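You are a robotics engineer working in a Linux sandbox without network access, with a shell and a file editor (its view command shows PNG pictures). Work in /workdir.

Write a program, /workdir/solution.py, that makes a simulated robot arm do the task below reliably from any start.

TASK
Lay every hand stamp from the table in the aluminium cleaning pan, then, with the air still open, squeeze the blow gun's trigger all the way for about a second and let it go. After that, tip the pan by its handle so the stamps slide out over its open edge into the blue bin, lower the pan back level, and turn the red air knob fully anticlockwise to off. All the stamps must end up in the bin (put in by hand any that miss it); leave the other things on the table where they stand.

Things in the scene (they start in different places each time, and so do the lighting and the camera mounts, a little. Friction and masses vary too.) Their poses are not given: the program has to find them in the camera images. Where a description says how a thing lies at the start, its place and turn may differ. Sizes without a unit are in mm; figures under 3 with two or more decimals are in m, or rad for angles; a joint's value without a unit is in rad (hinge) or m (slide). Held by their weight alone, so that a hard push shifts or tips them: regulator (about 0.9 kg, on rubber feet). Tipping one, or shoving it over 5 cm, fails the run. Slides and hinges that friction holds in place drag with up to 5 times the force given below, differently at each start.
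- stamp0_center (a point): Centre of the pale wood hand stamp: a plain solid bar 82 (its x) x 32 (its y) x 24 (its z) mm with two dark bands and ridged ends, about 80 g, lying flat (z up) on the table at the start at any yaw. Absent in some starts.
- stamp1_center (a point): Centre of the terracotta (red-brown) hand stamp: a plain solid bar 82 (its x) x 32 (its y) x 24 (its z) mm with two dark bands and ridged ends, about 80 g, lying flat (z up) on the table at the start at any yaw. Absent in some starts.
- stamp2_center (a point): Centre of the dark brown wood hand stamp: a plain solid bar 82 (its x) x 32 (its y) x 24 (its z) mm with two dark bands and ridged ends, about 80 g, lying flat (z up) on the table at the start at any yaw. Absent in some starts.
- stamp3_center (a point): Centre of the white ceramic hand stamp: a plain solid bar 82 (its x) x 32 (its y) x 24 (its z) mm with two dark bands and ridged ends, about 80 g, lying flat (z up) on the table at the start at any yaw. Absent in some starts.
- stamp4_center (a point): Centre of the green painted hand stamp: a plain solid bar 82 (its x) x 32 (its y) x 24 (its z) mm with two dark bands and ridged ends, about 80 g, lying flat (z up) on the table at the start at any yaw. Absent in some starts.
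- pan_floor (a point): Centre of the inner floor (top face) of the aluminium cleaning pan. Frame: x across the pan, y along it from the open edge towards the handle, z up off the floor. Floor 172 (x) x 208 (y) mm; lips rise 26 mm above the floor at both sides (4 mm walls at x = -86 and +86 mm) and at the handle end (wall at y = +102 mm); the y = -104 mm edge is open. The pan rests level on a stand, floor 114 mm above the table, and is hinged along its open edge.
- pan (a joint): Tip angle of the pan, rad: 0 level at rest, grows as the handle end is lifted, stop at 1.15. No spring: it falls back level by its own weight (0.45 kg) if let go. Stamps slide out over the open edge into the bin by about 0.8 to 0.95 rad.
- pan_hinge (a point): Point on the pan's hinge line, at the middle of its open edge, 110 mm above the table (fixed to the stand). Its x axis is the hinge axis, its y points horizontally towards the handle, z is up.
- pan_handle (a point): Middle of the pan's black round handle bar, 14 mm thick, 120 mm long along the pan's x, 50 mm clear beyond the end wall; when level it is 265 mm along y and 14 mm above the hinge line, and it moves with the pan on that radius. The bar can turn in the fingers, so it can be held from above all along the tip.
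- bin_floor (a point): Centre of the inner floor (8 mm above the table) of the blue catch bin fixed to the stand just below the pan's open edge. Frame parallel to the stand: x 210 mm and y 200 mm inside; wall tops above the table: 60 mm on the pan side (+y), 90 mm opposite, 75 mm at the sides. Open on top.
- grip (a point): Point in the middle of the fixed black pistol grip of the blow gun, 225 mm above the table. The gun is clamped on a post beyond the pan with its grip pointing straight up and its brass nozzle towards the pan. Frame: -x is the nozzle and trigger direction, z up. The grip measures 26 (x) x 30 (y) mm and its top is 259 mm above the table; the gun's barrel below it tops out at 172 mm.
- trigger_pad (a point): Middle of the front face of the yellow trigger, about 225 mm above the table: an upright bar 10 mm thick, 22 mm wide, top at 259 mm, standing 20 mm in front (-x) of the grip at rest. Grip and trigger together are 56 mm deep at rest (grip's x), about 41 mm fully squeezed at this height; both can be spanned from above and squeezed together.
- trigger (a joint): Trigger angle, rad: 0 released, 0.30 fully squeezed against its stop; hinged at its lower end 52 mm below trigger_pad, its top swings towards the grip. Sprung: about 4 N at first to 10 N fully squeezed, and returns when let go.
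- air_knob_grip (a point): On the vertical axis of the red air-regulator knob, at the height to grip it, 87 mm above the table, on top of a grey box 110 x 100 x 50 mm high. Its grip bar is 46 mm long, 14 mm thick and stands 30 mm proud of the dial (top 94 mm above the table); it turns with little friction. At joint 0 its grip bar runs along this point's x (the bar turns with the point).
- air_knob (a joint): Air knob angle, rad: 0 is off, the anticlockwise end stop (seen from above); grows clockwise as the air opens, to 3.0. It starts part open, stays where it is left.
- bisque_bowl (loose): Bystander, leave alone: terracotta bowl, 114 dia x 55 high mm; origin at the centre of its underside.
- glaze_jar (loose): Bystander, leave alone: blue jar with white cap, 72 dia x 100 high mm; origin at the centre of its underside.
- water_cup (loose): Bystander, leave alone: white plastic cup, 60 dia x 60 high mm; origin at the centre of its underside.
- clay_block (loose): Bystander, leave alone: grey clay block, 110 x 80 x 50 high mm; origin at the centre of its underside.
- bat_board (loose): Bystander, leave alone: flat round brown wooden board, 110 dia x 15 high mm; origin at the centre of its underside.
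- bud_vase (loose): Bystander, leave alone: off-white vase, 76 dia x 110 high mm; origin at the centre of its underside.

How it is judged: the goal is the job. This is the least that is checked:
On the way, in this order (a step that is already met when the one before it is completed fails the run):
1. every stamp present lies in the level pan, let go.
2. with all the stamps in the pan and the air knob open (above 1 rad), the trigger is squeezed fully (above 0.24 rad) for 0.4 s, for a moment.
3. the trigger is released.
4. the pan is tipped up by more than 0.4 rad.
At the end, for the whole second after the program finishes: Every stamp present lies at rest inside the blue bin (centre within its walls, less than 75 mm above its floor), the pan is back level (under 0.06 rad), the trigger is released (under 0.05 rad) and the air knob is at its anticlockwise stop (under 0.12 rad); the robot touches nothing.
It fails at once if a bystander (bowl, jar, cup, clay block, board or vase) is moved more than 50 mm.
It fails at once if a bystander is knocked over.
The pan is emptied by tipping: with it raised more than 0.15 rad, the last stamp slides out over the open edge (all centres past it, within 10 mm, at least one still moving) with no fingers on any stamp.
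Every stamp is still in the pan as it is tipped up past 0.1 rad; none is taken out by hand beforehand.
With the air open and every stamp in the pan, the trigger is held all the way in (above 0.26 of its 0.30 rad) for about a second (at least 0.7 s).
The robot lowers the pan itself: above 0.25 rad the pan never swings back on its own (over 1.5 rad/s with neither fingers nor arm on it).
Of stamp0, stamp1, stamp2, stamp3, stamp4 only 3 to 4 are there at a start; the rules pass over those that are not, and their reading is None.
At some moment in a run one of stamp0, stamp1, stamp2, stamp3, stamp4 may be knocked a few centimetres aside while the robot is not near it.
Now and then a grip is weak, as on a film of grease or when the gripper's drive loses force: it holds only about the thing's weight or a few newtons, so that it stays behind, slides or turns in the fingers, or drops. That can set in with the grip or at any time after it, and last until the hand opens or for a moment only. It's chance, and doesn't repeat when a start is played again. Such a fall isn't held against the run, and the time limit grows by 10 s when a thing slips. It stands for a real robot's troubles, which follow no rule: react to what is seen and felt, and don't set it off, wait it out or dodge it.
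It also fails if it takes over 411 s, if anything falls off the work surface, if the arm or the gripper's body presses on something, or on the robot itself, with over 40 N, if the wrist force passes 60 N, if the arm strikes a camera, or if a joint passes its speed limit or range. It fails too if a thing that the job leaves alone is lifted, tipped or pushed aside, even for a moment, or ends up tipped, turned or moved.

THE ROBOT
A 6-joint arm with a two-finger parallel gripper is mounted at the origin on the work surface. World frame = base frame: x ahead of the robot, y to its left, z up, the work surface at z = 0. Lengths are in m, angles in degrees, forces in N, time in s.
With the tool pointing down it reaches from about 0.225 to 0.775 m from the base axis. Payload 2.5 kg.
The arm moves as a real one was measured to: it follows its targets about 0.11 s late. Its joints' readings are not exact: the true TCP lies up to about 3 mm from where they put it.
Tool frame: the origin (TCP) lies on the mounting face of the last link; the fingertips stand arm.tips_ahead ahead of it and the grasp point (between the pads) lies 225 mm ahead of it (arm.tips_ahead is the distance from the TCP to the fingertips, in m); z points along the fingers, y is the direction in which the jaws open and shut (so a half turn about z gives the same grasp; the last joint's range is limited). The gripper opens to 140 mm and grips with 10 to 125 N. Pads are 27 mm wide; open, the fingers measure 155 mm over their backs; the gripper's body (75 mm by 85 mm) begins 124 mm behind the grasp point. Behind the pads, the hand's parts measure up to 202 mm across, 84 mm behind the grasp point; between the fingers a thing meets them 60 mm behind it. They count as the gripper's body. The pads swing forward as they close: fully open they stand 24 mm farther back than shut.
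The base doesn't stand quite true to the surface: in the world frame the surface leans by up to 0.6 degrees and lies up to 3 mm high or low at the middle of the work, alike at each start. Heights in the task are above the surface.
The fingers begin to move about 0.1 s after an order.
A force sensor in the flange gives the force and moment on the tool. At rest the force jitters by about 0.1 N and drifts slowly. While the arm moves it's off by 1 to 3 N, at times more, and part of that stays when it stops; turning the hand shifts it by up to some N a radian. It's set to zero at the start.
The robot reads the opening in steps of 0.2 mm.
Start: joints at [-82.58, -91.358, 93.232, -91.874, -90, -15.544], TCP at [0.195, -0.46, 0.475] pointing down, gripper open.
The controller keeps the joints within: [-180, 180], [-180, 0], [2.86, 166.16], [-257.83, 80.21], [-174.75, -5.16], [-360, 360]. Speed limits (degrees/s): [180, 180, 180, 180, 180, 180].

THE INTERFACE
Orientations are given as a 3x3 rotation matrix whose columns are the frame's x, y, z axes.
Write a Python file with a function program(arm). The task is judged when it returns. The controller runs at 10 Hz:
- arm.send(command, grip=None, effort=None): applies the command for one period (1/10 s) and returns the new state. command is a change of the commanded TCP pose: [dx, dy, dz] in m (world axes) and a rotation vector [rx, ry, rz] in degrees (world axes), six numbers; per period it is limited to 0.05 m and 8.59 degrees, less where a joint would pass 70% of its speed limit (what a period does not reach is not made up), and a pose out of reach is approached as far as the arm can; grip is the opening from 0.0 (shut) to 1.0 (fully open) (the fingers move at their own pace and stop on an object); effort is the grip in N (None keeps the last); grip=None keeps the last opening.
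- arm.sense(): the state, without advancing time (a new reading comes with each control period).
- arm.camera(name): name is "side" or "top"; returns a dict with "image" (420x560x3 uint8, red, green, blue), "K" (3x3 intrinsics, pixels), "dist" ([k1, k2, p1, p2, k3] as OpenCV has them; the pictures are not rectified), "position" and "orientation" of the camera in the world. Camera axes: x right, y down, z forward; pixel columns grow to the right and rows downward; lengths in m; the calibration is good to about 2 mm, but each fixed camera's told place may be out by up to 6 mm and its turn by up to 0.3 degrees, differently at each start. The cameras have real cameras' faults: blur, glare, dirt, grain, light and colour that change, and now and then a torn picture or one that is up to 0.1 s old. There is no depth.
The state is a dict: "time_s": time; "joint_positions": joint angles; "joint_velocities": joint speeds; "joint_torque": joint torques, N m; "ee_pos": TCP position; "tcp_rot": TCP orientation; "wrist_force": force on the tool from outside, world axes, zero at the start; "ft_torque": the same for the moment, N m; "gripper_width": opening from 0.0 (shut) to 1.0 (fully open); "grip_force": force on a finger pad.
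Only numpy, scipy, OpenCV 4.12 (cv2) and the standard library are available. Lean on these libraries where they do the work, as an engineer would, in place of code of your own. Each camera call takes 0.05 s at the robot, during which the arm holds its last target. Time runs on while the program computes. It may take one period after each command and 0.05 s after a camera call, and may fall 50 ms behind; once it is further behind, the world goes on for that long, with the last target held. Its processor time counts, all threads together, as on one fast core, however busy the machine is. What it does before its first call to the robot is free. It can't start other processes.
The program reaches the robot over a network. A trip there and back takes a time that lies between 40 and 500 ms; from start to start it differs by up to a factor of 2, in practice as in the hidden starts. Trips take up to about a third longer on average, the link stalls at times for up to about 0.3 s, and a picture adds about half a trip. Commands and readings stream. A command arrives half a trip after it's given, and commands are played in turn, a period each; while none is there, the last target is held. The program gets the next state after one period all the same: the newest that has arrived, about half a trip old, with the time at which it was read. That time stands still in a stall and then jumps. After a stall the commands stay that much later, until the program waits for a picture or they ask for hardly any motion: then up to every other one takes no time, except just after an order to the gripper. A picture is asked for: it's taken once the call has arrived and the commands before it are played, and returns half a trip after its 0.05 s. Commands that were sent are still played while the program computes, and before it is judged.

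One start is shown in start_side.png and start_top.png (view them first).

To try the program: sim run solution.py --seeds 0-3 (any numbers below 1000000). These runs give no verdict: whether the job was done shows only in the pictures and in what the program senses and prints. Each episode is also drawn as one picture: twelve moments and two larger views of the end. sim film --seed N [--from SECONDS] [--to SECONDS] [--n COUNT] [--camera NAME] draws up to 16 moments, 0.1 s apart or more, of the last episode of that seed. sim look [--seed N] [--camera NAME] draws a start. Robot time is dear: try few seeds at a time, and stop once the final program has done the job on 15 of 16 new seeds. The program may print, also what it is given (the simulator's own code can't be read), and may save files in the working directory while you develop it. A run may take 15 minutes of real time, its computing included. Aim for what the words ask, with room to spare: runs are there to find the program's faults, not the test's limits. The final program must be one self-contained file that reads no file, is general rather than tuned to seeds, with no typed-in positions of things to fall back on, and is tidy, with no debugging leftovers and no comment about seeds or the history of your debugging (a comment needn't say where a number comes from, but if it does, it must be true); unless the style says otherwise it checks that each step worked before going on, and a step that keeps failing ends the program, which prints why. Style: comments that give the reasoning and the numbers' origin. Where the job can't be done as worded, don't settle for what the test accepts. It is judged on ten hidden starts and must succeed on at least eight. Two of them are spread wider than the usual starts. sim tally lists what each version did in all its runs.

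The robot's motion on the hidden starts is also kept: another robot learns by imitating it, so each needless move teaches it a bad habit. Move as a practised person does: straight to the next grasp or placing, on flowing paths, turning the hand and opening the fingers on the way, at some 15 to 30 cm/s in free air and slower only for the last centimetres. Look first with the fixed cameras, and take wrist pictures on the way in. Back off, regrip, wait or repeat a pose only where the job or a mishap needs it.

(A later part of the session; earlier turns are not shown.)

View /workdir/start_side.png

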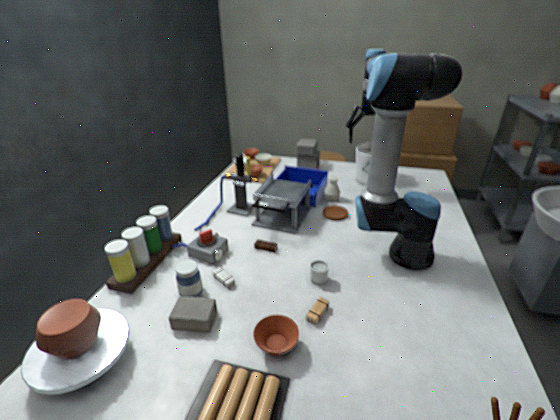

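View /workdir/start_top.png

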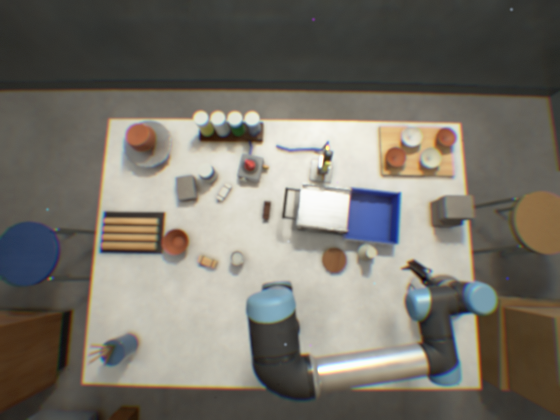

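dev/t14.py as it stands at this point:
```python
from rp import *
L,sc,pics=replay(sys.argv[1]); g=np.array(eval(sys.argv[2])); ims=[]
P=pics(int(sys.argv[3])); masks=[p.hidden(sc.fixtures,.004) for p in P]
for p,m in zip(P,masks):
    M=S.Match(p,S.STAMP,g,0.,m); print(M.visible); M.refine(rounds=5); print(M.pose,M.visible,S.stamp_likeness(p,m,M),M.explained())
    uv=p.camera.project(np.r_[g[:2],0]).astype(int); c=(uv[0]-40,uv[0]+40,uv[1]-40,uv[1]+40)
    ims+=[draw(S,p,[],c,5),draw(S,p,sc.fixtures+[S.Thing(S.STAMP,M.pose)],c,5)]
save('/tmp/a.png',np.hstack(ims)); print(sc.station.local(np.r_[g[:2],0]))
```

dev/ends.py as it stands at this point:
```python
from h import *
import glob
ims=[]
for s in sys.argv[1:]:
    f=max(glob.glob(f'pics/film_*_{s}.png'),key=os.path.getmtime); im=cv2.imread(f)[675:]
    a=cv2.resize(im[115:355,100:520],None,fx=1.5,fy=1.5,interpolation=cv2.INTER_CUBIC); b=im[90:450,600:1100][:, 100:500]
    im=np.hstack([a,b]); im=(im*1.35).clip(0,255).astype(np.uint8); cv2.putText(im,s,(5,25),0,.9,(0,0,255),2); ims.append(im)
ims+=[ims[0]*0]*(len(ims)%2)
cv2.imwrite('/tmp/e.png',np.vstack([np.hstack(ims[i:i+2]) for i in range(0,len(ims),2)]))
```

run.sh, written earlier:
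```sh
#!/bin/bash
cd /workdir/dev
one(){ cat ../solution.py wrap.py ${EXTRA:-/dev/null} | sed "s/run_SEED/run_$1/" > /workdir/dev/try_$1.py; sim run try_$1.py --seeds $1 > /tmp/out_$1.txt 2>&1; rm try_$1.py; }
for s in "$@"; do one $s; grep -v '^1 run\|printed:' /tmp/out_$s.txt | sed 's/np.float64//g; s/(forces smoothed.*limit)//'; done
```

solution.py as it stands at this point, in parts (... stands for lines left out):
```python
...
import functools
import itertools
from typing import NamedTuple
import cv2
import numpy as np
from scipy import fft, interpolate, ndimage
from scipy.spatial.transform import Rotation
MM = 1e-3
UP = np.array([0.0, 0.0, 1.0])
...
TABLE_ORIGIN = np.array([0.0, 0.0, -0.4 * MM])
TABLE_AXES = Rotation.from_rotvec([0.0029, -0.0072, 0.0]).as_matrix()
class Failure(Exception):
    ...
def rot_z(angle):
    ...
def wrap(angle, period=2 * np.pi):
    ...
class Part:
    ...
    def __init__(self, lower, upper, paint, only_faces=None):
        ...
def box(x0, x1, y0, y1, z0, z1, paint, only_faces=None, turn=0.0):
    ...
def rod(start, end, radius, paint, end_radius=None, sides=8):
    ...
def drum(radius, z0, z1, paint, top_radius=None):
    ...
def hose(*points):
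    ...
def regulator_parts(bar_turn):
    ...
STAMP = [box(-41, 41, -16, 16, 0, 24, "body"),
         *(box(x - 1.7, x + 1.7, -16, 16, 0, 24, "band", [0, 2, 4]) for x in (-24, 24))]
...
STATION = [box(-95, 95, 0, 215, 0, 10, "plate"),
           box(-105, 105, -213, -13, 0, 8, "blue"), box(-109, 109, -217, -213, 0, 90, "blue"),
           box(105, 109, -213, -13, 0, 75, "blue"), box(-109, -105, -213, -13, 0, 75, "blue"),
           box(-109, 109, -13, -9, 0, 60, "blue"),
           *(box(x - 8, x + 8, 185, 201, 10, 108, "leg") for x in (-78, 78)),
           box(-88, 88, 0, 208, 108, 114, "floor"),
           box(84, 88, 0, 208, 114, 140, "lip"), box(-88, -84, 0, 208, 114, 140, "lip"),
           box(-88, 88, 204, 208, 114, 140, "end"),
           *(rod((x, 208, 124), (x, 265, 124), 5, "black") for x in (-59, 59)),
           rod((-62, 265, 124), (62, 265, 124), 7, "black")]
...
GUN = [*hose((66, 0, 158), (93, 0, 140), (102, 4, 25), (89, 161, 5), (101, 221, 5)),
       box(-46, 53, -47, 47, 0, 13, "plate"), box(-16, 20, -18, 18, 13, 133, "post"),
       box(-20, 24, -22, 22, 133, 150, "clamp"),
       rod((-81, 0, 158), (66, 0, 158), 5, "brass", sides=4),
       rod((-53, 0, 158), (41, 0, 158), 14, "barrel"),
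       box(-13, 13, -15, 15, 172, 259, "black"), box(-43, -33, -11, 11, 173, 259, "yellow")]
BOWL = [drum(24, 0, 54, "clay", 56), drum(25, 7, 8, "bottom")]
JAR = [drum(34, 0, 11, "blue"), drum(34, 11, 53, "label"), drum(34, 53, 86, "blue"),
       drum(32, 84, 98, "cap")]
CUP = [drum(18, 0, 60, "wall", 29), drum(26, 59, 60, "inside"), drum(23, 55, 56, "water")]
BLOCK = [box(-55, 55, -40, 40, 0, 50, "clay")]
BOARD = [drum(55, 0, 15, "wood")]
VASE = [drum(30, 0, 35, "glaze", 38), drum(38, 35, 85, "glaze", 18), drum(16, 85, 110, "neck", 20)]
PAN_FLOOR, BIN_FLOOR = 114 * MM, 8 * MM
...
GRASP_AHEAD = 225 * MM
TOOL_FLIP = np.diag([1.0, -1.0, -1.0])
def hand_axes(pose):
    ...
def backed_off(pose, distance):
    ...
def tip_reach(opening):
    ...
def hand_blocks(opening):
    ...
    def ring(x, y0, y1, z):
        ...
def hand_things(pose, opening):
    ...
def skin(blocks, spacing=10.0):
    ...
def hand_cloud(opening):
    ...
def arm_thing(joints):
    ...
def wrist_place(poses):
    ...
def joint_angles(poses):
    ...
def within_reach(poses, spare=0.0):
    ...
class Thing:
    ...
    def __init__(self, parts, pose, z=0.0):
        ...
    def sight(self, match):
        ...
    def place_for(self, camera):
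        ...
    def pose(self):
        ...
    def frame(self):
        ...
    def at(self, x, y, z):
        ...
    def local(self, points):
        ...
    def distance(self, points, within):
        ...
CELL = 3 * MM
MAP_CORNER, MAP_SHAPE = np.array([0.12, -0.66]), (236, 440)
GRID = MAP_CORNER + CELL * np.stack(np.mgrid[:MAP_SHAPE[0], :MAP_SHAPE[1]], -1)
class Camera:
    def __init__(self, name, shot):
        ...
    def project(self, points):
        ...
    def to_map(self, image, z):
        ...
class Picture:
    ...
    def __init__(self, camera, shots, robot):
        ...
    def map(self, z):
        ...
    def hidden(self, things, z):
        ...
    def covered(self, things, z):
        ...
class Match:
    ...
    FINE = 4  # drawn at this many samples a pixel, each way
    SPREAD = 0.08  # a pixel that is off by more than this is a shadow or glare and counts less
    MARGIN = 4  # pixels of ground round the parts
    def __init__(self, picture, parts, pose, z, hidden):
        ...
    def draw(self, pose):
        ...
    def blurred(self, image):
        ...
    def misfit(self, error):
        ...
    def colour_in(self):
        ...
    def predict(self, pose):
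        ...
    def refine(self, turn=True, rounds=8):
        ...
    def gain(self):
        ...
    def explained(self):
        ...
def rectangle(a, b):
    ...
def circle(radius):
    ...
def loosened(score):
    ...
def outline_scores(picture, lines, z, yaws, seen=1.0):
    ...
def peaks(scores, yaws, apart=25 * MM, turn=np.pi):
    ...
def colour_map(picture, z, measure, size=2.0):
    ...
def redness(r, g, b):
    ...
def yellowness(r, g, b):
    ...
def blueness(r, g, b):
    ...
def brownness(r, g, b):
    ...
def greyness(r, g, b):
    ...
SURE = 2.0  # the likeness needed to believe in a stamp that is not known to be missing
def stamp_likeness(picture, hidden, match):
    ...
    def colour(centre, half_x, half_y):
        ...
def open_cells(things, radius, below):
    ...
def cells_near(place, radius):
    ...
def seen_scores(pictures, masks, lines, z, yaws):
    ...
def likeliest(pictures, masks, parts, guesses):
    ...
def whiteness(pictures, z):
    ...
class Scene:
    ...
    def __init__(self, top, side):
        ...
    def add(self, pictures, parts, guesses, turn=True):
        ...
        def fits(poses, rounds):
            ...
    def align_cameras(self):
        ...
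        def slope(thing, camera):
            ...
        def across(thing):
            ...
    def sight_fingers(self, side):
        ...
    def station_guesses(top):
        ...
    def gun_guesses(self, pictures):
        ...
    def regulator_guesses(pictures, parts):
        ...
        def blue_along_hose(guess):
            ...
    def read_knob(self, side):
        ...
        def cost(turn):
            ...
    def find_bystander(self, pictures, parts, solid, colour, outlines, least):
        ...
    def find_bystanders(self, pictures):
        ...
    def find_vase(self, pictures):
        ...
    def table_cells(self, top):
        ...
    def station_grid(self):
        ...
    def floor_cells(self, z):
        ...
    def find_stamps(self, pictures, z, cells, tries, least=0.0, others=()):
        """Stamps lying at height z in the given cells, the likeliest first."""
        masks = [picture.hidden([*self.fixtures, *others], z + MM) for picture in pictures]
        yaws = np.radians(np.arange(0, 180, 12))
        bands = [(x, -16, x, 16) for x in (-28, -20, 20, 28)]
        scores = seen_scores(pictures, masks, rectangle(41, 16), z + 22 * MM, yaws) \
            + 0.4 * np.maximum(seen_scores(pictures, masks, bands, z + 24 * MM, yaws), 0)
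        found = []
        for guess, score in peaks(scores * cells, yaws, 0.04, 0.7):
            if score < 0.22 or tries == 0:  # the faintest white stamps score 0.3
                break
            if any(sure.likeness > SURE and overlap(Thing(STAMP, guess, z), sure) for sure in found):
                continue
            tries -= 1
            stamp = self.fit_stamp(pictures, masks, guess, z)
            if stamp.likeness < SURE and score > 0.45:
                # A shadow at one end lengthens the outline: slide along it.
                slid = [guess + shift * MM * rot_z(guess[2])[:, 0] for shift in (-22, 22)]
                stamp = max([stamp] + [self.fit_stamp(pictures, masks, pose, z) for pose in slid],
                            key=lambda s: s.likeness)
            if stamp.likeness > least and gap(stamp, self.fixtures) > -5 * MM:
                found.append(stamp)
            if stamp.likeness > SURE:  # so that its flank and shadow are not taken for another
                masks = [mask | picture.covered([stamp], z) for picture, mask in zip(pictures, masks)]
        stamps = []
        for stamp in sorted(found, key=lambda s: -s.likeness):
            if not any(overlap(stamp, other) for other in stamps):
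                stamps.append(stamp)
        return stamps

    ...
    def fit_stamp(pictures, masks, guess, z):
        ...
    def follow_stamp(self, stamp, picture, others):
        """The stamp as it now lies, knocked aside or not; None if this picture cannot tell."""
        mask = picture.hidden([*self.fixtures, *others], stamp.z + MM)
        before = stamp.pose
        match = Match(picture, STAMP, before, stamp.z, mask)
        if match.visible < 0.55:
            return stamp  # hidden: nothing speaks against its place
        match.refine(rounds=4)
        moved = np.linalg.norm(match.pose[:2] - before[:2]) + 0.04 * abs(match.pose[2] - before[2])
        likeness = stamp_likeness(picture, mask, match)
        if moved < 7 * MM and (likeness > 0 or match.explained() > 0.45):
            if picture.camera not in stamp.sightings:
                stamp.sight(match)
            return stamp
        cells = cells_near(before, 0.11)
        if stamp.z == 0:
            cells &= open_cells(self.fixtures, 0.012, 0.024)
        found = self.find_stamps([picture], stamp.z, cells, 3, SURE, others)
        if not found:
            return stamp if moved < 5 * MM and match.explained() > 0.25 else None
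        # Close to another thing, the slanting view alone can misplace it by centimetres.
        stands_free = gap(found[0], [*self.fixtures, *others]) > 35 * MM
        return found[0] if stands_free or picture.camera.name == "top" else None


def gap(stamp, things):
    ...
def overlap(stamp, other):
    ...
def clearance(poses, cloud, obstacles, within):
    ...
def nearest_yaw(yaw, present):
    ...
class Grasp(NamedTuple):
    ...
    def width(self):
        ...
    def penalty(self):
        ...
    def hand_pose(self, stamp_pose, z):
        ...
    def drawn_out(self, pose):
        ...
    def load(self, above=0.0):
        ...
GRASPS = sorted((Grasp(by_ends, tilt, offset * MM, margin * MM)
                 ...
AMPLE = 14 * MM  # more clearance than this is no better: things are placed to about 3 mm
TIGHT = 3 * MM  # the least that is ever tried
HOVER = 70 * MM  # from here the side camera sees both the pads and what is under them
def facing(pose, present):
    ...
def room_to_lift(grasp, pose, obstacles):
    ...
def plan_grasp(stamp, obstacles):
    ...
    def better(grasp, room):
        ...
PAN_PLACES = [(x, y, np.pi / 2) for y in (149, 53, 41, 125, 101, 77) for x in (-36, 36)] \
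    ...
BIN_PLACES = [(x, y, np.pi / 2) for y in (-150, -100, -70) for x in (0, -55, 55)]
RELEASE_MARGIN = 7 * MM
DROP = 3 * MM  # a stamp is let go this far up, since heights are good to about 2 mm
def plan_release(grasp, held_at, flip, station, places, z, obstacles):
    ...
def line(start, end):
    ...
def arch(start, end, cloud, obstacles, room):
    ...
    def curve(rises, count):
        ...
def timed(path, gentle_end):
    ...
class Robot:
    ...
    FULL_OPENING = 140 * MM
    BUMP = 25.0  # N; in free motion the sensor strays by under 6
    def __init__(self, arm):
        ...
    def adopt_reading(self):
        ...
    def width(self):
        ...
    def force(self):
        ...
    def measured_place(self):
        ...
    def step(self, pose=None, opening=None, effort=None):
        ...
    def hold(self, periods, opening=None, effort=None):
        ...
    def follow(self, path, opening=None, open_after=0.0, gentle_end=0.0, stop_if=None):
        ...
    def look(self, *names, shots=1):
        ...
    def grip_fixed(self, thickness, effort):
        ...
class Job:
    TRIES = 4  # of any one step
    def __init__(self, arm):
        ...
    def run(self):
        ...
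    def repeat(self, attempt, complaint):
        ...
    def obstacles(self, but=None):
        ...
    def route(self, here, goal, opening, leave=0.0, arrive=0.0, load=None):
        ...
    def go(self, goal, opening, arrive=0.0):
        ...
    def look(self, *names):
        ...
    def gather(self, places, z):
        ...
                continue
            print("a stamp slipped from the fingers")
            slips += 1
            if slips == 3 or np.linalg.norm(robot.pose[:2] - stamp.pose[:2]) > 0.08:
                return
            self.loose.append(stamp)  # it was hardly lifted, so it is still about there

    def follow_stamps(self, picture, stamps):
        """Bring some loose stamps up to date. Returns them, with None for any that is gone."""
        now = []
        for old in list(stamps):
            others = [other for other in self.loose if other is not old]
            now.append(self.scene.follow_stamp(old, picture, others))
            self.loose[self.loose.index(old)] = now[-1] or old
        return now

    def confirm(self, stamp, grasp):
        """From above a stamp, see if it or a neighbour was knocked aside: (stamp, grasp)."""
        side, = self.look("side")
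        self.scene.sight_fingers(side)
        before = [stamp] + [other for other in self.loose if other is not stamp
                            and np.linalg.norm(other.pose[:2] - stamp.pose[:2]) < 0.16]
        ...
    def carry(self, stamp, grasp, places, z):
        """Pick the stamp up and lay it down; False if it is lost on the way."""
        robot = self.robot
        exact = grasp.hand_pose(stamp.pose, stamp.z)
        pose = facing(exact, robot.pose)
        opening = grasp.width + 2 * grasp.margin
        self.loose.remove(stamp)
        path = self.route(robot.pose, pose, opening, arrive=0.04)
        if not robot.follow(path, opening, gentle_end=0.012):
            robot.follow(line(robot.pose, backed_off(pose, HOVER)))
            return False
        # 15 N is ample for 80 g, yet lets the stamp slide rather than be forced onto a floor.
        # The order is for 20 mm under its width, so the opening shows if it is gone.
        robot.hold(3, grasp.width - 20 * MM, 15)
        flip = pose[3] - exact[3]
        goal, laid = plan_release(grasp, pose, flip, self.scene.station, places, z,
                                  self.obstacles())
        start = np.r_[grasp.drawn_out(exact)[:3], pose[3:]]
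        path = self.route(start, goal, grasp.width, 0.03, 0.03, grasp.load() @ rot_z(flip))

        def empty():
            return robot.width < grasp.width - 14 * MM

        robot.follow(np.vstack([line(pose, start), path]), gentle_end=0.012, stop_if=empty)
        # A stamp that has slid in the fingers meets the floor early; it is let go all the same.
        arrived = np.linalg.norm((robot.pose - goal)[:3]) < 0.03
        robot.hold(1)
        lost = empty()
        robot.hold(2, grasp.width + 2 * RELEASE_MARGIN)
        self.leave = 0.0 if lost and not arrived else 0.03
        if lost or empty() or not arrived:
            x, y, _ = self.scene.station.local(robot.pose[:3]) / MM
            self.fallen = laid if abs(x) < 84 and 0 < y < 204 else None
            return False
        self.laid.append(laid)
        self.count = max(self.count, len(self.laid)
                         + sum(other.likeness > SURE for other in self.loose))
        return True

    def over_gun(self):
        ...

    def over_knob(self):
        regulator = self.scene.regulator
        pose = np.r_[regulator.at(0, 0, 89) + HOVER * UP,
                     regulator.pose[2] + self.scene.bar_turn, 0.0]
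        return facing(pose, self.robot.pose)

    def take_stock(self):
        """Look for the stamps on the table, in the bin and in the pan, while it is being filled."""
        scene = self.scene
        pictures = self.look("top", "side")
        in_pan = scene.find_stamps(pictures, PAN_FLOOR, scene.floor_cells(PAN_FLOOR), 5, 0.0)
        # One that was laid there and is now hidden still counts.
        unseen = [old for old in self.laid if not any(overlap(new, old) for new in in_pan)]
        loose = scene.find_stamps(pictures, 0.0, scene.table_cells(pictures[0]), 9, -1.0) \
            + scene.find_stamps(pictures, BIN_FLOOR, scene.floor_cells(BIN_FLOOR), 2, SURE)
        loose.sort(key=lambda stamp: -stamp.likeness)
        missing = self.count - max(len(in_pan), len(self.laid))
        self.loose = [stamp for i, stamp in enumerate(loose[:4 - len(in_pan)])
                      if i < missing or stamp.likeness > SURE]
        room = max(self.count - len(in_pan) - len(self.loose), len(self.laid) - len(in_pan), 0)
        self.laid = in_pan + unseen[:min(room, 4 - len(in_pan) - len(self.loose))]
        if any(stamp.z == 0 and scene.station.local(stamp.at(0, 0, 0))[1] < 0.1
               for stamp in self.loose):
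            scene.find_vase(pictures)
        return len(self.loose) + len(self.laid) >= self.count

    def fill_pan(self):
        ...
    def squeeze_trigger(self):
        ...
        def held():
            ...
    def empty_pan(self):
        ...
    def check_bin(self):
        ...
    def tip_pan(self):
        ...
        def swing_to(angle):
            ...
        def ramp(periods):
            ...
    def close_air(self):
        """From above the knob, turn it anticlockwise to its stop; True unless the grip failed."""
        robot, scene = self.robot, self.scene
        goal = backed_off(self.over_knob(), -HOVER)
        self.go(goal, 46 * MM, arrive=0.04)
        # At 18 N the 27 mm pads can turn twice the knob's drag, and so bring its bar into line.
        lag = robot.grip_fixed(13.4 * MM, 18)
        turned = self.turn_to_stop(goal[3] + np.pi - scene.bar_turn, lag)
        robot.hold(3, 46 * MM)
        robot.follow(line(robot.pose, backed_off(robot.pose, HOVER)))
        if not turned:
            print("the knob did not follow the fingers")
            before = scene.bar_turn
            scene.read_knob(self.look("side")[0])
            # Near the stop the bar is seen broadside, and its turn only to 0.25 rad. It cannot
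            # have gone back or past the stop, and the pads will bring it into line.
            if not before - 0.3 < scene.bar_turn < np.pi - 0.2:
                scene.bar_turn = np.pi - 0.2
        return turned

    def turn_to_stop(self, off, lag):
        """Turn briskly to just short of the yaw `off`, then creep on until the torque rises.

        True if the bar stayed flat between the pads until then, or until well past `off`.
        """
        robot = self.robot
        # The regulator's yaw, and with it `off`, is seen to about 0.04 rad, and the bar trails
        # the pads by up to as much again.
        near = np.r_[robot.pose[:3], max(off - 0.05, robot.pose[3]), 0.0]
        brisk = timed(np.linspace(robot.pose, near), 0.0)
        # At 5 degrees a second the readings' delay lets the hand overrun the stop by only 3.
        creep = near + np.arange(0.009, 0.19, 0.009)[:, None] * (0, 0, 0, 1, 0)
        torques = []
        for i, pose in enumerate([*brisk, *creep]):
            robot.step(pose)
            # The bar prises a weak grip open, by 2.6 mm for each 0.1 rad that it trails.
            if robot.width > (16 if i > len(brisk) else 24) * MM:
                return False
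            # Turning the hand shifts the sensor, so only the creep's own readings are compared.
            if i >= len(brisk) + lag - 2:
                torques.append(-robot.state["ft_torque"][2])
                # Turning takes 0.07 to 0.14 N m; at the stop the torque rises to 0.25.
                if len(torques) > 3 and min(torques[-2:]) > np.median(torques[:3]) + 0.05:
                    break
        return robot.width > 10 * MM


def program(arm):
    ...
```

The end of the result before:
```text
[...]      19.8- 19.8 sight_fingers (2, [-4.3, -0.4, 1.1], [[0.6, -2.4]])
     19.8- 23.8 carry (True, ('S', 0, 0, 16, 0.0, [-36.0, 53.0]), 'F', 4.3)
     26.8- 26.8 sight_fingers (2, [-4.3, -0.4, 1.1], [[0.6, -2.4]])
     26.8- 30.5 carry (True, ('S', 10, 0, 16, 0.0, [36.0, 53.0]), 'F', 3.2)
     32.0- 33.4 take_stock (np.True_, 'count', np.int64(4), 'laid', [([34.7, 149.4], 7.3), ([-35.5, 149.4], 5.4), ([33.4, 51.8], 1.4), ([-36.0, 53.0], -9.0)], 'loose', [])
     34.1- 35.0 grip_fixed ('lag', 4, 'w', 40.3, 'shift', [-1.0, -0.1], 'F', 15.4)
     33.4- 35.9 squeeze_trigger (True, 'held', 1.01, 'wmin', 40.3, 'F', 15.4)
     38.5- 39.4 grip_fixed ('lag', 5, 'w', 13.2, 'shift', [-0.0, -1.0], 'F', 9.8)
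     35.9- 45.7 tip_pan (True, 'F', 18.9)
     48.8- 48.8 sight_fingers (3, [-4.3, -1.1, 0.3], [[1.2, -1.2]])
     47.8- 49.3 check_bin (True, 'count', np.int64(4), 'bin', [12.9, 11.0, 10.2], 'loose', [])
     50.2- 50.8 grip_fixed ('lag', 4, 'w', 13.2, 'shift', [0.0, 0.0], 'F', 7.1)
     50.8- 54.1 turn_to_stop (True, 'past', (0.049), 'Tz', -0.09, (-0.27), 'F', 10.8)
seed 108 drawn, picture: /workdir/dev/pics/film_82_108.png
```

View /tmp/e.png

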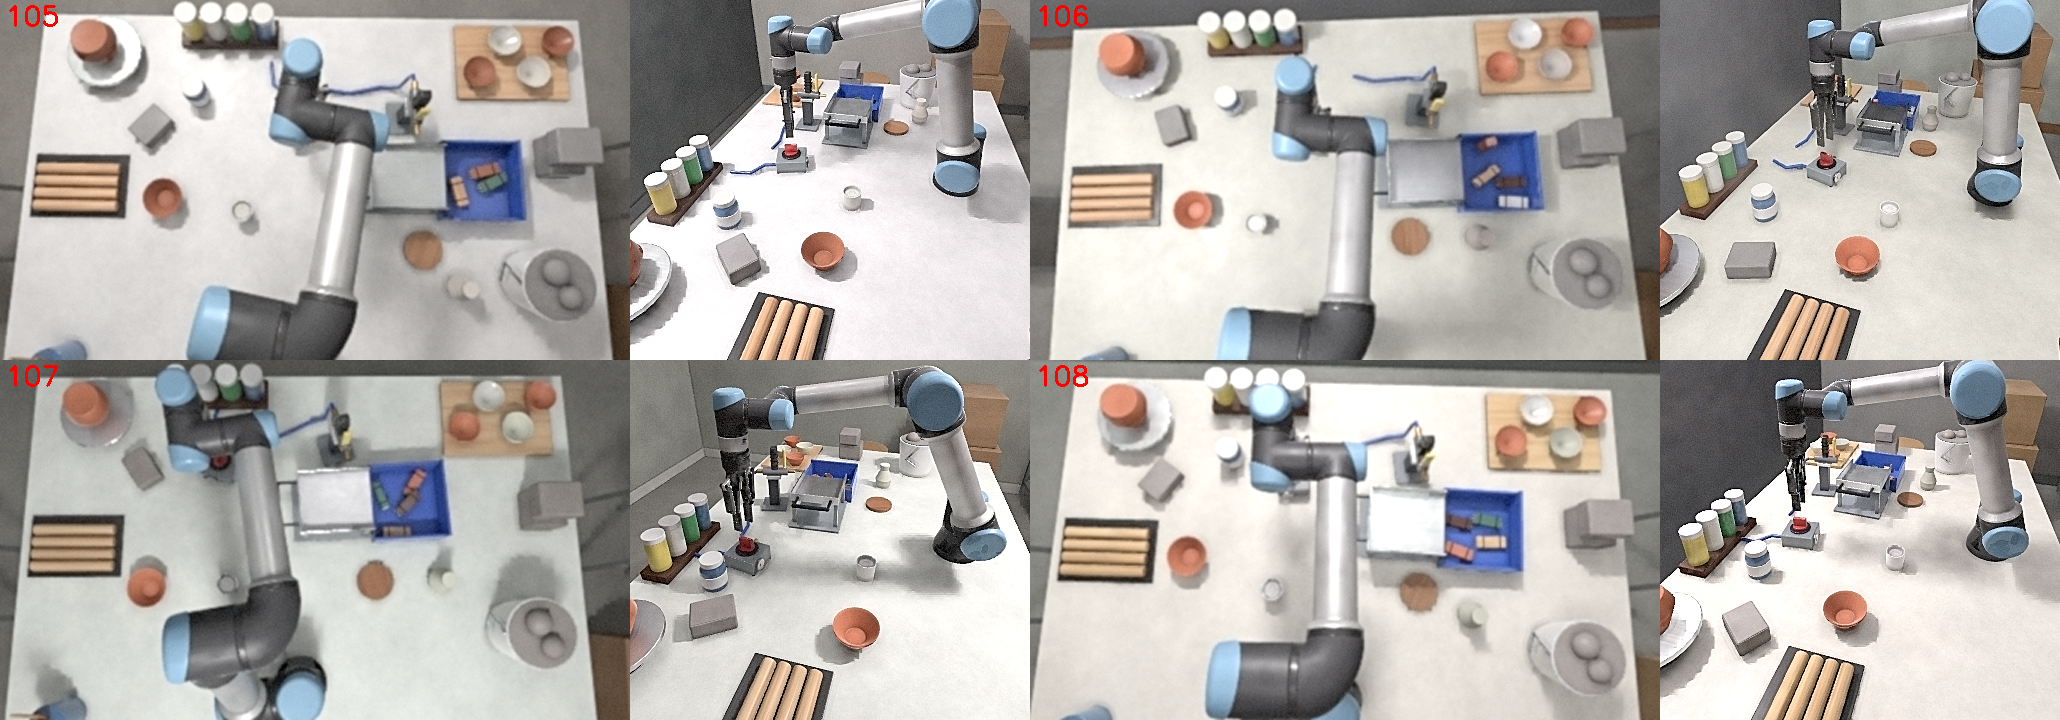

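```bash
cd /workdir/dev; python3 t14.py 106 "[.4053,.2058,0]" 1; python3 t14.py 106 "[.4053,.2058,0]" 1 >/dev/null; cp /tmp/a.png /tmp/b.png; python3 t14.py 106 "[.4053,.2058,0]" 0; python3 -c "
import cv2,numpy as np
cv2.imwrite('/tmp/a.png',np.hstack([cv2.imread('/tmp/a.png')[:,800:],cv2.imread('/tmp/b.png')]))"
```

View /tmp/a.png

```text
1.0
[ 0.405  0.211 -0.017] 1.0 0.8897417392100095 0.39447709999405267
[-0.03   0.554  0.   ]
1.0
[ 0.405  0.203 -0.026] 1.0 4.805817277494918 0.6948209707018038
1.0
[ 0.405  0.209 -0.032] 1.0 15.222098566003755 0.7917278889482351
[-0.03   0.554  0.   ]
```

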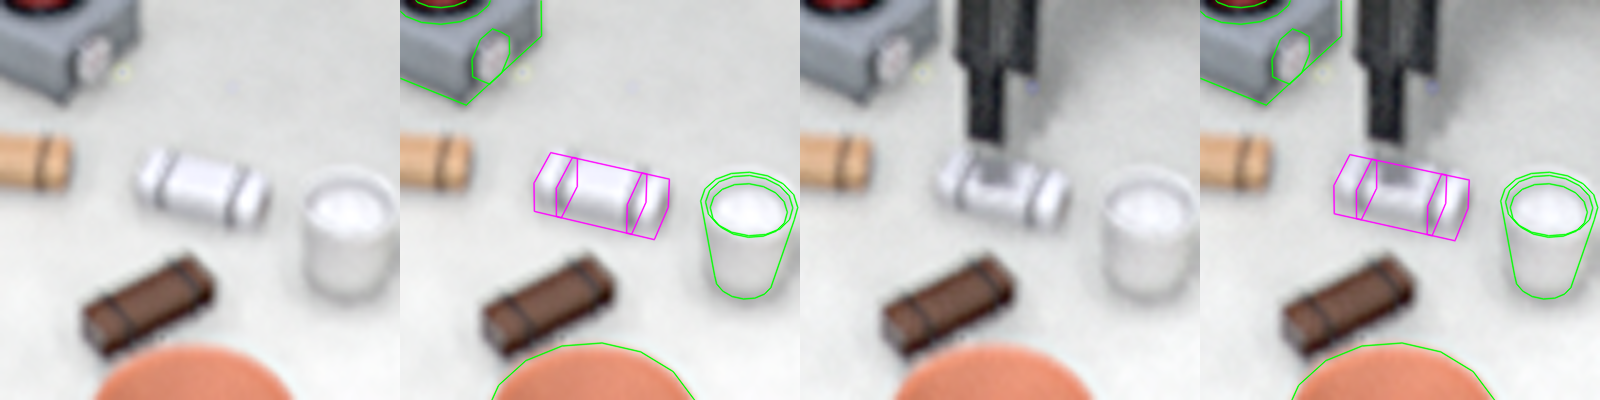

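```bash
cd /workdir; python3 - <<'E'
s=open('solution.py').read()
def rep(a,b):
    global s
    assert s.count(a)==1,(s.count(a),a)
    s=s.replace(a,b)
rep('''        before = stamp.pose
        match = Match(picture, STAMP, before''','''        before = stamp.pose.copy()
        if picture.camera in stamp.sightings:
            before[:2] = stamp.place_for(picture.camera)
        match = Match(picture, STAMP, before''')
rep("if moved < 7 * MM and (likeness","if moved < 8 * MM and (likeness")
rep("return stamp if moved < 5 * MM and match","return stamp if moved < 6 * MM and match")
rep('''        cells = cells_near(before, 0.11)
        if stamp.z == 0:
            cells &= open_cells(self.fixtures, 0.012, 0.024)
''','''        cells = cells_near(before, 0.11) & (
            self.floor_cells(stamp.z) if stamp.z else open_cells(self.fixtures, 0.012, 0.024))
''')
rep('''        if not found:
            return stamp if''','''        if not found or np.linalg.norm(found[0].pose[:2] - before[:2]) < 5 * MM > moved:
            return stamp if''') if 0 else None
rep('''    def follow_stamps(self, picture, stamps):
        """Bring some loose stamps up to date. Returns them, with None for any that is gone."""
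        now = []
        for old in list(stamps):
            others = [other for other in self.loose if other is not old]
            now.append(self.scene.follow_stamp(old, picture, others))
            self.loose[self.loose.index(old)] = now[-1] or old
        return now
''','''    def follow_stamps(self, picture, stamps):
        """Bring some stamps up to date. Returns them, with None for any that is gone."""
        now = []
        for old in list(stamps):
            group = self.loose if old in self.loose else self.laid
            others = [other for other in group if other is not old]
            now.append(self.scene.follow_stamp(old, picture, others))
            group[group.index(old)] = now[-1] or old
        return now
''')
rep('''        robot.hold(3, grasp.width - 20 * MM, 15)
''','''        robot.hold(2 if self.laid else 3, grasp.width - 20 * MM, 15)
        if self.laid:  # while the fingers close, see if one was knocked into the next free place
            self.follow_stamps(robot.look("top")[0], self.laid)
''')
open('solution.py','w').write(s)
E
grep -n "def take_stock" -A 22 solution.py; cd dev; ./run.sh 109 110 111 112; python3 ends.py 109 110 111 112
```

View /tmp/e.png

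```text
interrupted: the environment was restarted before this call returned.
```

```text
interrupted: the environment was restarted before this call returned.
```

Call bash:
```json
{"restart": true}
```

```bash
cd /workdir; grep -c "see if one was knocked into" solution.py; grep -n "moved < " solution.py; python3 -m py_compile solution.py && echo compiles; awk 'length>100{print FILENAME": "FNR": "length}' solution.py; grep -n -i "dbg\|seed\|HUE =\|\.signs\|open(" solution.py; ls -lt dev/pics | head -5; ls dev/try_* ; for s in 109 110 111 112; do cat /tmp/out_$s.txt 2>/dev/null | cut -c1-170; done; timeout 30 sim tally | tail -30
```

```text
1
943:        if moved < 8 * MM and (likeness > 0 or match.explained() > 0.45):
951:            return stamp if moved < 6 * MM and match.explained() > 0.25 else None
compiles
solution.py: 896: 101
solution.py: 908: 102
total 44364
-rw-r--r-- 1 agent agent 2010122 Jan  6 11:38 film_84_110.png
-rw-r--r-- 1 agent agent 2032993 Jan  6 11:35 film_83_109.png
-rw-r--r-- 1 agent agent 2049402 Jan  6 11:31 film_82_108.png
-rw-r--r-- 1 agent agent 1979176 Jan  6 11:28 film_81_107.png
dev/try_111.py
seed 109: ran (65.31 s, 3.66 s of it while the program computed)
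  peaks (forces smoothed over 0.04 s; joint_speed as a share of its limit): {'wrist_N': 13.03, 'joint_speed': 0.39}
  printed:
      3.3-  3.4 read_knob 2.14
      0.0-  3.8 __init__ ([([613.7, 290.3, 125.0], 15.4), ([496.1, 17.6, 66.8], 12.7), ([531.3, 422.3, 59.7], 12.3), ([333.7, 368.5, 109.9], 10.0)], 8)
      7.3-  7.3 sight_fingers (1, [1.0, -3.7, 5.5], [[0.2, -1.7]])
      7.3- 10.7 carry (True, ('S', 10, 0, 16, 0.0, [-36.0, 149.0]), 'F', 4.7)
     14.5- 14.5 sight_fingers (2, [0.4, -2.4, 5.8], [[0.4, -0.8]])
     14.5- 19.3 carry (True, ('S', 0, 0, 16, 0.0, [36.0, 149.0]), 'F', 2.4)
     23.2- 23.2 sight_fingers (3, [0.3, -2.3, 5.7], [[0.5, -0.5]])
     23.2- 28.6 carry (True, ('S', 0, 0, 16, 0.0, [-36.0, 53.0]), 'F', 4.0)
     32.6- 32.6 sight_fingers (4, [0.2, -2.3, 5.4], [[0.7, -1.0]])
     32.6- 37.8 carry (True, ('E', 0, 0, 16, 0.0, [36.0, 41.0]), 'F', 5.0)
     40.0- 41.6 take_stock (np.True_, 'count', np.int64(4), 'laid', [([35.2, 39.6], 5.9), ([-37.0, 53.7], 4.6), ([31.8, 147.0], 2.3), ([-33.8, 149.3], -9.0)], 'loose', []
     42.3- 43.3 grip_fixed ('lag', 4, 'w', 40.3, 'shift', [-0.4, 0.0], 'F', 14.6)
     41.6- 44.2 squeeze_trigger (True, 'held', 1.1, 'wmin', 40.3, 'F', 14.6)
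     46.9- 47.8 grip_fixed ('lag', 5, 'w', 13.2, 'shift', [0.0, 1.1], 'F', 10.0)
     44.2- 54.1 tip_pan (True, 'F', 10.0)
     57.1- 57.1 sight_fingers (5, [0.3, -2.5, 5.0], [[0.5, -1.6]])
     56.0- 57.6 check_bin (True, 'count', np.int64(4), 'bin', [10.1, 9.8], 'loose', [])
     58.5- 59.2 grip_fixed ('lag', 5, 'w', 13.4, 'shift', [0.0, 0.0], 'F', 4.7)
     59.2- 62.7 turn_to_stop (True, 'past', np.float64(0.04), 'Tz', -0.11, np.float64(-0.14), 'F', 5.8)
seed 109 drawn, picture: /workdir/dev/pics/film_83_109.png
1 run
seed 110: ran (52.93 s, 3.11 s of it while the program computed)
  peaks (forces smoothed over 0.04 s; joint_speed as a share of its limit): {'wrist_N': 20.47, 'joint_speed': 0.5}
  printed:
      3.1-  3.2 read_knob 2.09
      0.0-  3.5 __init__ ([([437.6, 171.7, 51.1], 14.4), ([360.4, 230.7, 96.3], 11.2), ([525.4, 342.7, 97.1], 5.1)], 8)
      7.7-  7.7 sight_fingers (1, [-3.6, 5.2, -7.6], [[-0.2, -1.5]])
      7.7- 11.8 carry (True, ('S', 0, 0, 16, 0.0, [-36.0, 149.0]), 'F', 13.6)
     14.7- 14.7 sight_fingers (2, [-3.2, 5.5, -8.9], [[0.3, -2.7]])
     14.7- 18.6 carry (True, ('S', 0, -10, 16, 0.0, [36.0, 149.0]), 'F', 6.2)
     22.0- 22.0 sight_fingers (2, [-3.2, 5.5, -8.9], [[0.3, -2.7]])
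     22.0- 26.5 carry (True, ('E', 0, 0, 16, 0.0, [36.0, 41.0]), 'F', 9.9)
     28.8- 30.6 take_stock (True, 'count', 3, 'laid', [([34.9, 151.1], 9.0), ([-35.9, 146.8], 5.2), ([36.0, 41.0], -9.0)], 'loose', [])
     31.2- 32.1 grip_fixed ('lag', 4, 'w', 40.1, 'shift', [-1.0, -0.1], 'F', 27.0)
     30.6- 33.1 squeeze_trigger (True, 'held', 1.01, 'wmin', 40.1, 'F', 27.0)
     35.6- 36.5 grip_fixed ('lag', 4, 'w', 13.2, 'shift', [0.0, 0.8], 'F', 27.5)
     33.1- 42.8 tip_pan (True, 'F', 27.5)
     45.5- 45.5 sight_fingers (3, [-3.2, 5.5, -9.0], [[-0.0, -0.1]])
     44.5- 45.6 check_bin (True, 'count', 3, 'bin', [8.9, 4.0, 2.9], 'loose', [])
     46.5- 47.3 grip_fixed ('lag', 4, 'w', 13.2, 'shift', [0.0, 0.0], 'F', 9.0)
     47.3- 50.4 turn_to_stop (True, 'past', np.float64(0.013), 'Tz', 0.17, np.float64(-0.15), 'F', 19.9)
seed 110 drawn, picture: /workdir/dev/pics/film_84_110.png
1 run
versions 1-13: 73 runs
version 14, try_102.py: 1 runs, on seeds 102; peak wrist force 31 N, highest fall 50 mm, largest shift of a thing to be left alone 0 mm
version 15, try_103.py: 1 runs, on seeds 103; peak wrist force 28 N, highest fall 54 mm, largest shift of a thing to be left alone 0 mm
version 16, try_104.py: 1 runs, on seeds 104; peak wrist force 64 N, highest fall 25 mm, largest shift of a thing to be left alone 0 mm
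version 17, try_105.py: 1 runs, on seeds 105; peak wrist force 61 N, highest fall 108 mm, largest shift of a thing to be left alone 0 mm
version 18, try_105.py: 1 runs, on seeds 105; peak wrist force 40 N, highest fall 108 mm, largest shift of a thing to be left alone 0 mm
version 19, try_106.py: 1 runs, on seeds 106; peak wrist force 46 N, highest fall 110 mm, largest shift of a thing to be left alone 1 mm
version 20, try_106.py: 1 runs, on seeds 106; peak wrist force 27 N, highest fall 49 mm, largest shift of a thing to be left alone 0 mm
version 21, try_107.py: 1 runs, on seeds 107; peak wrist force 28 N, highest fall 48 mm, largest shift of a thing to be left alone 0 mm
version 22, try_108.py: 1 runs, on seeds 108; peak wrist force 18 N, highest fall 45 mm, largest shift of a thing to be left alone 0 mm
version 23, try_109.py: 1 runs, on seeds 109; peak wrist force 13 N, highest fall 52 mm, largest shift of a thing to be left alone 0 mm
version 24, try_110.py: 1 runs, on seeds 110; peak wrist force 20 N, highest fall 47 mm, largest shift of a thing to be left alone 0 mm
version 25, try_111.py: 1 runs, on seeds 111; peak wrist force 3 N, highest fall 0 mm, largest shift of a thing to be left alone 0 mm
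The program as it stands hasn't run.
```

```bash
cd /workdir; rm -f dev/try_111.py; cp solution.py dev/bak2.py; python3 - <<'E'
import ast
s=old=open('solution.py').read()
def rep(a,b):
    global s
    assert s.count(a)==1,(s.count(a),a)
    s=s.replace(a,b)
rep('''            if any(sure.likeness > SURE and overlap(Thing(STAMP, guess, z), sure) for sure in found):
''','''            if any(sure.likeness > SURE and overlap(Thing(STAMP, guess, z), sure)
                   for sure in found):
''')
rep('''                masks = [mask | picture.covered([stamp], z) for picture, mask in zip(pictures, masks)]
''','''                masks = [mask | picture.covered([stamp], z)
                         for picture, mask in zip(pictures, masks)]
''')
rep("# At 18 N the 27 mm pads can turn twice the knob's drag, and so bring its bar into line.","# At 18 N the 27 mm pads overcome the knob's drag, and so bring its bar into line.")
rep("at the stop the torque rises to 0.25.","at the stop the torque rises to 0.25 or more.")
assert ast.dump(ast.parse(s))==ast.dump(ast.parse(old))
open('solution.py','w').write(s)
E
awk 'length>100{print FNR": "length}' solution.py; python3 -m pyflakes solution.py 2>&1 | head; grep -n "print(" solution.py
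(cd dev; timeout 30 python3 ends.py 109 110)
nohup sh -c 'for s in 120 121 122; do timeout 230 sim run solution.py --seeds $s; done' > /tmp/final.txt 2>&1 &
```

View /tmp/e.png

```text
1277:            print("the arm fell short of its path: going on from where it is")
1394:                print("a stamp is not where it was: looking for it")
1399:                    print("a stamp is not where it was: looking for it")
1402:            print("a stamp slipped from the fingers")
1567:                print("a stamp missed the bin: putting it in by hand")
1622:                print("the handle slipped in the fingers")
1647:            print("the knob did not follow the fingers")
1687:        print("Stopped:", failure)
```

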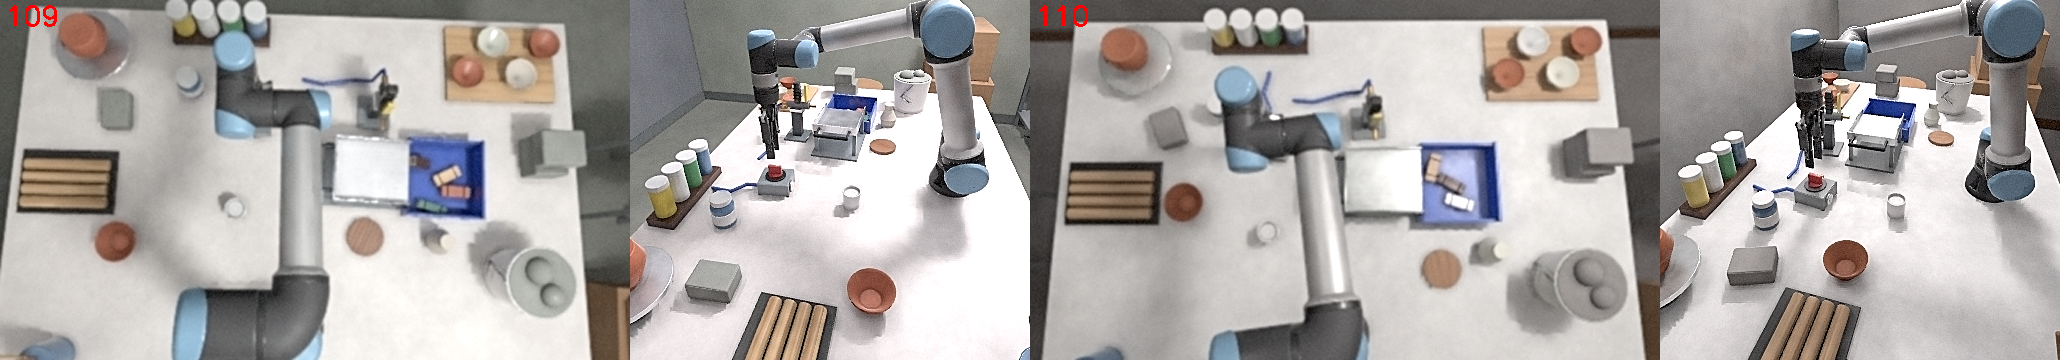

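```bash
cd /workdir; for i in $(seq 108); do pgrep -f "sim run solution.py" >/dev/null || break; sleep 5; done; cut -c1-200 /tmp/final.txt; timeout 20 sim tally | tail -3; ls -t dev/pics pics 2>/dev/null | head -5
python3 - <<'E'
import re,cv2,numpy as np
ims=[]
for f in re.findall(r'picture: (\S+)',open('/tmp/final.txt').read()):
    im=cv2.imread(f)[675:]
    ims.append((np.hstack([cv2.resize(im[115:355,100:520],None,fx=1.5,fy=1.5,interpolation=cv2.INTER_CUBIC),im[90:450,700:1100]])*1.35).clip(0,255).astype(np.uint8))
if ims: cv2.imwrite('/tmp/f.png',np.vstack(ims))
E
```

View /tmp/f.png

```text
seed 120: ran (53.06 s, 3.42 s of it while the program computed)
  peaks (forces smoothed over 0.04 s; joint_speed as a share of its limit): {'wrist_N': 27.98, 'joint_speed': 0.34}
seed 120 drawn, picture: /workdir/pics/film_86_120.png
1 run
seed 121: ran (54.33 s, 3.36 s of it while the program computed)
  peaks (forces smoothed over 0.04 s; joint_speed as a share of its limit): {'wrist_N': 32.17, 'joint_speed': 0.48}
seed 121 drawn, picture: /workdir/pics/film_87_121.png
1 run
seed 122: ran (55.91 s, 3.24 s of it while the program computed)
  peaks (forces smoothed over 0.04 s; joint_speed as a share of its limit): {'wrist_N': 24.35, 'joint_speed': 0.46}
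seed 122 drawn, picture: /workdir/pics/film_88_122.png
1 run
version 24, try_110.py: 1 runs, on seeds 110; peak wrist force 20 N, highest fall 47 mm, largest shift of a thing to be left alone 0 mm
version 25, try_111.py: 1 runs, on seeds 111; peak wrist force 3 N, highest fall 0 mm, largest shift of a thing to be left alone 0 mm
version 26, solution.py as it stands: 3 runs, on seeds 120-122; peak wrist force 32 N, highest fall 49 mm, largest shift of a thing to be left alone 0 mm
pics:
film_88_122.png
film_87_121.png
film_86_120.png
look_3.png
```

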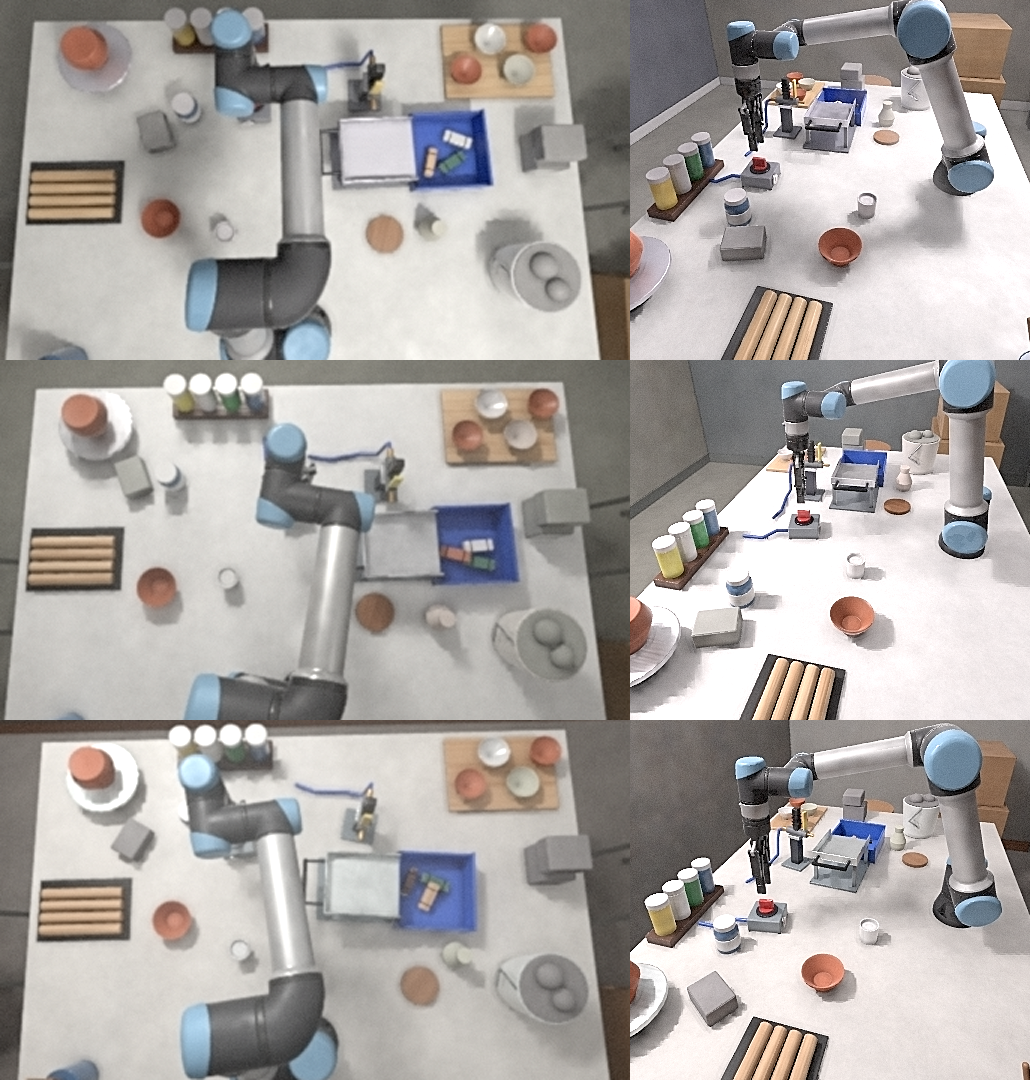

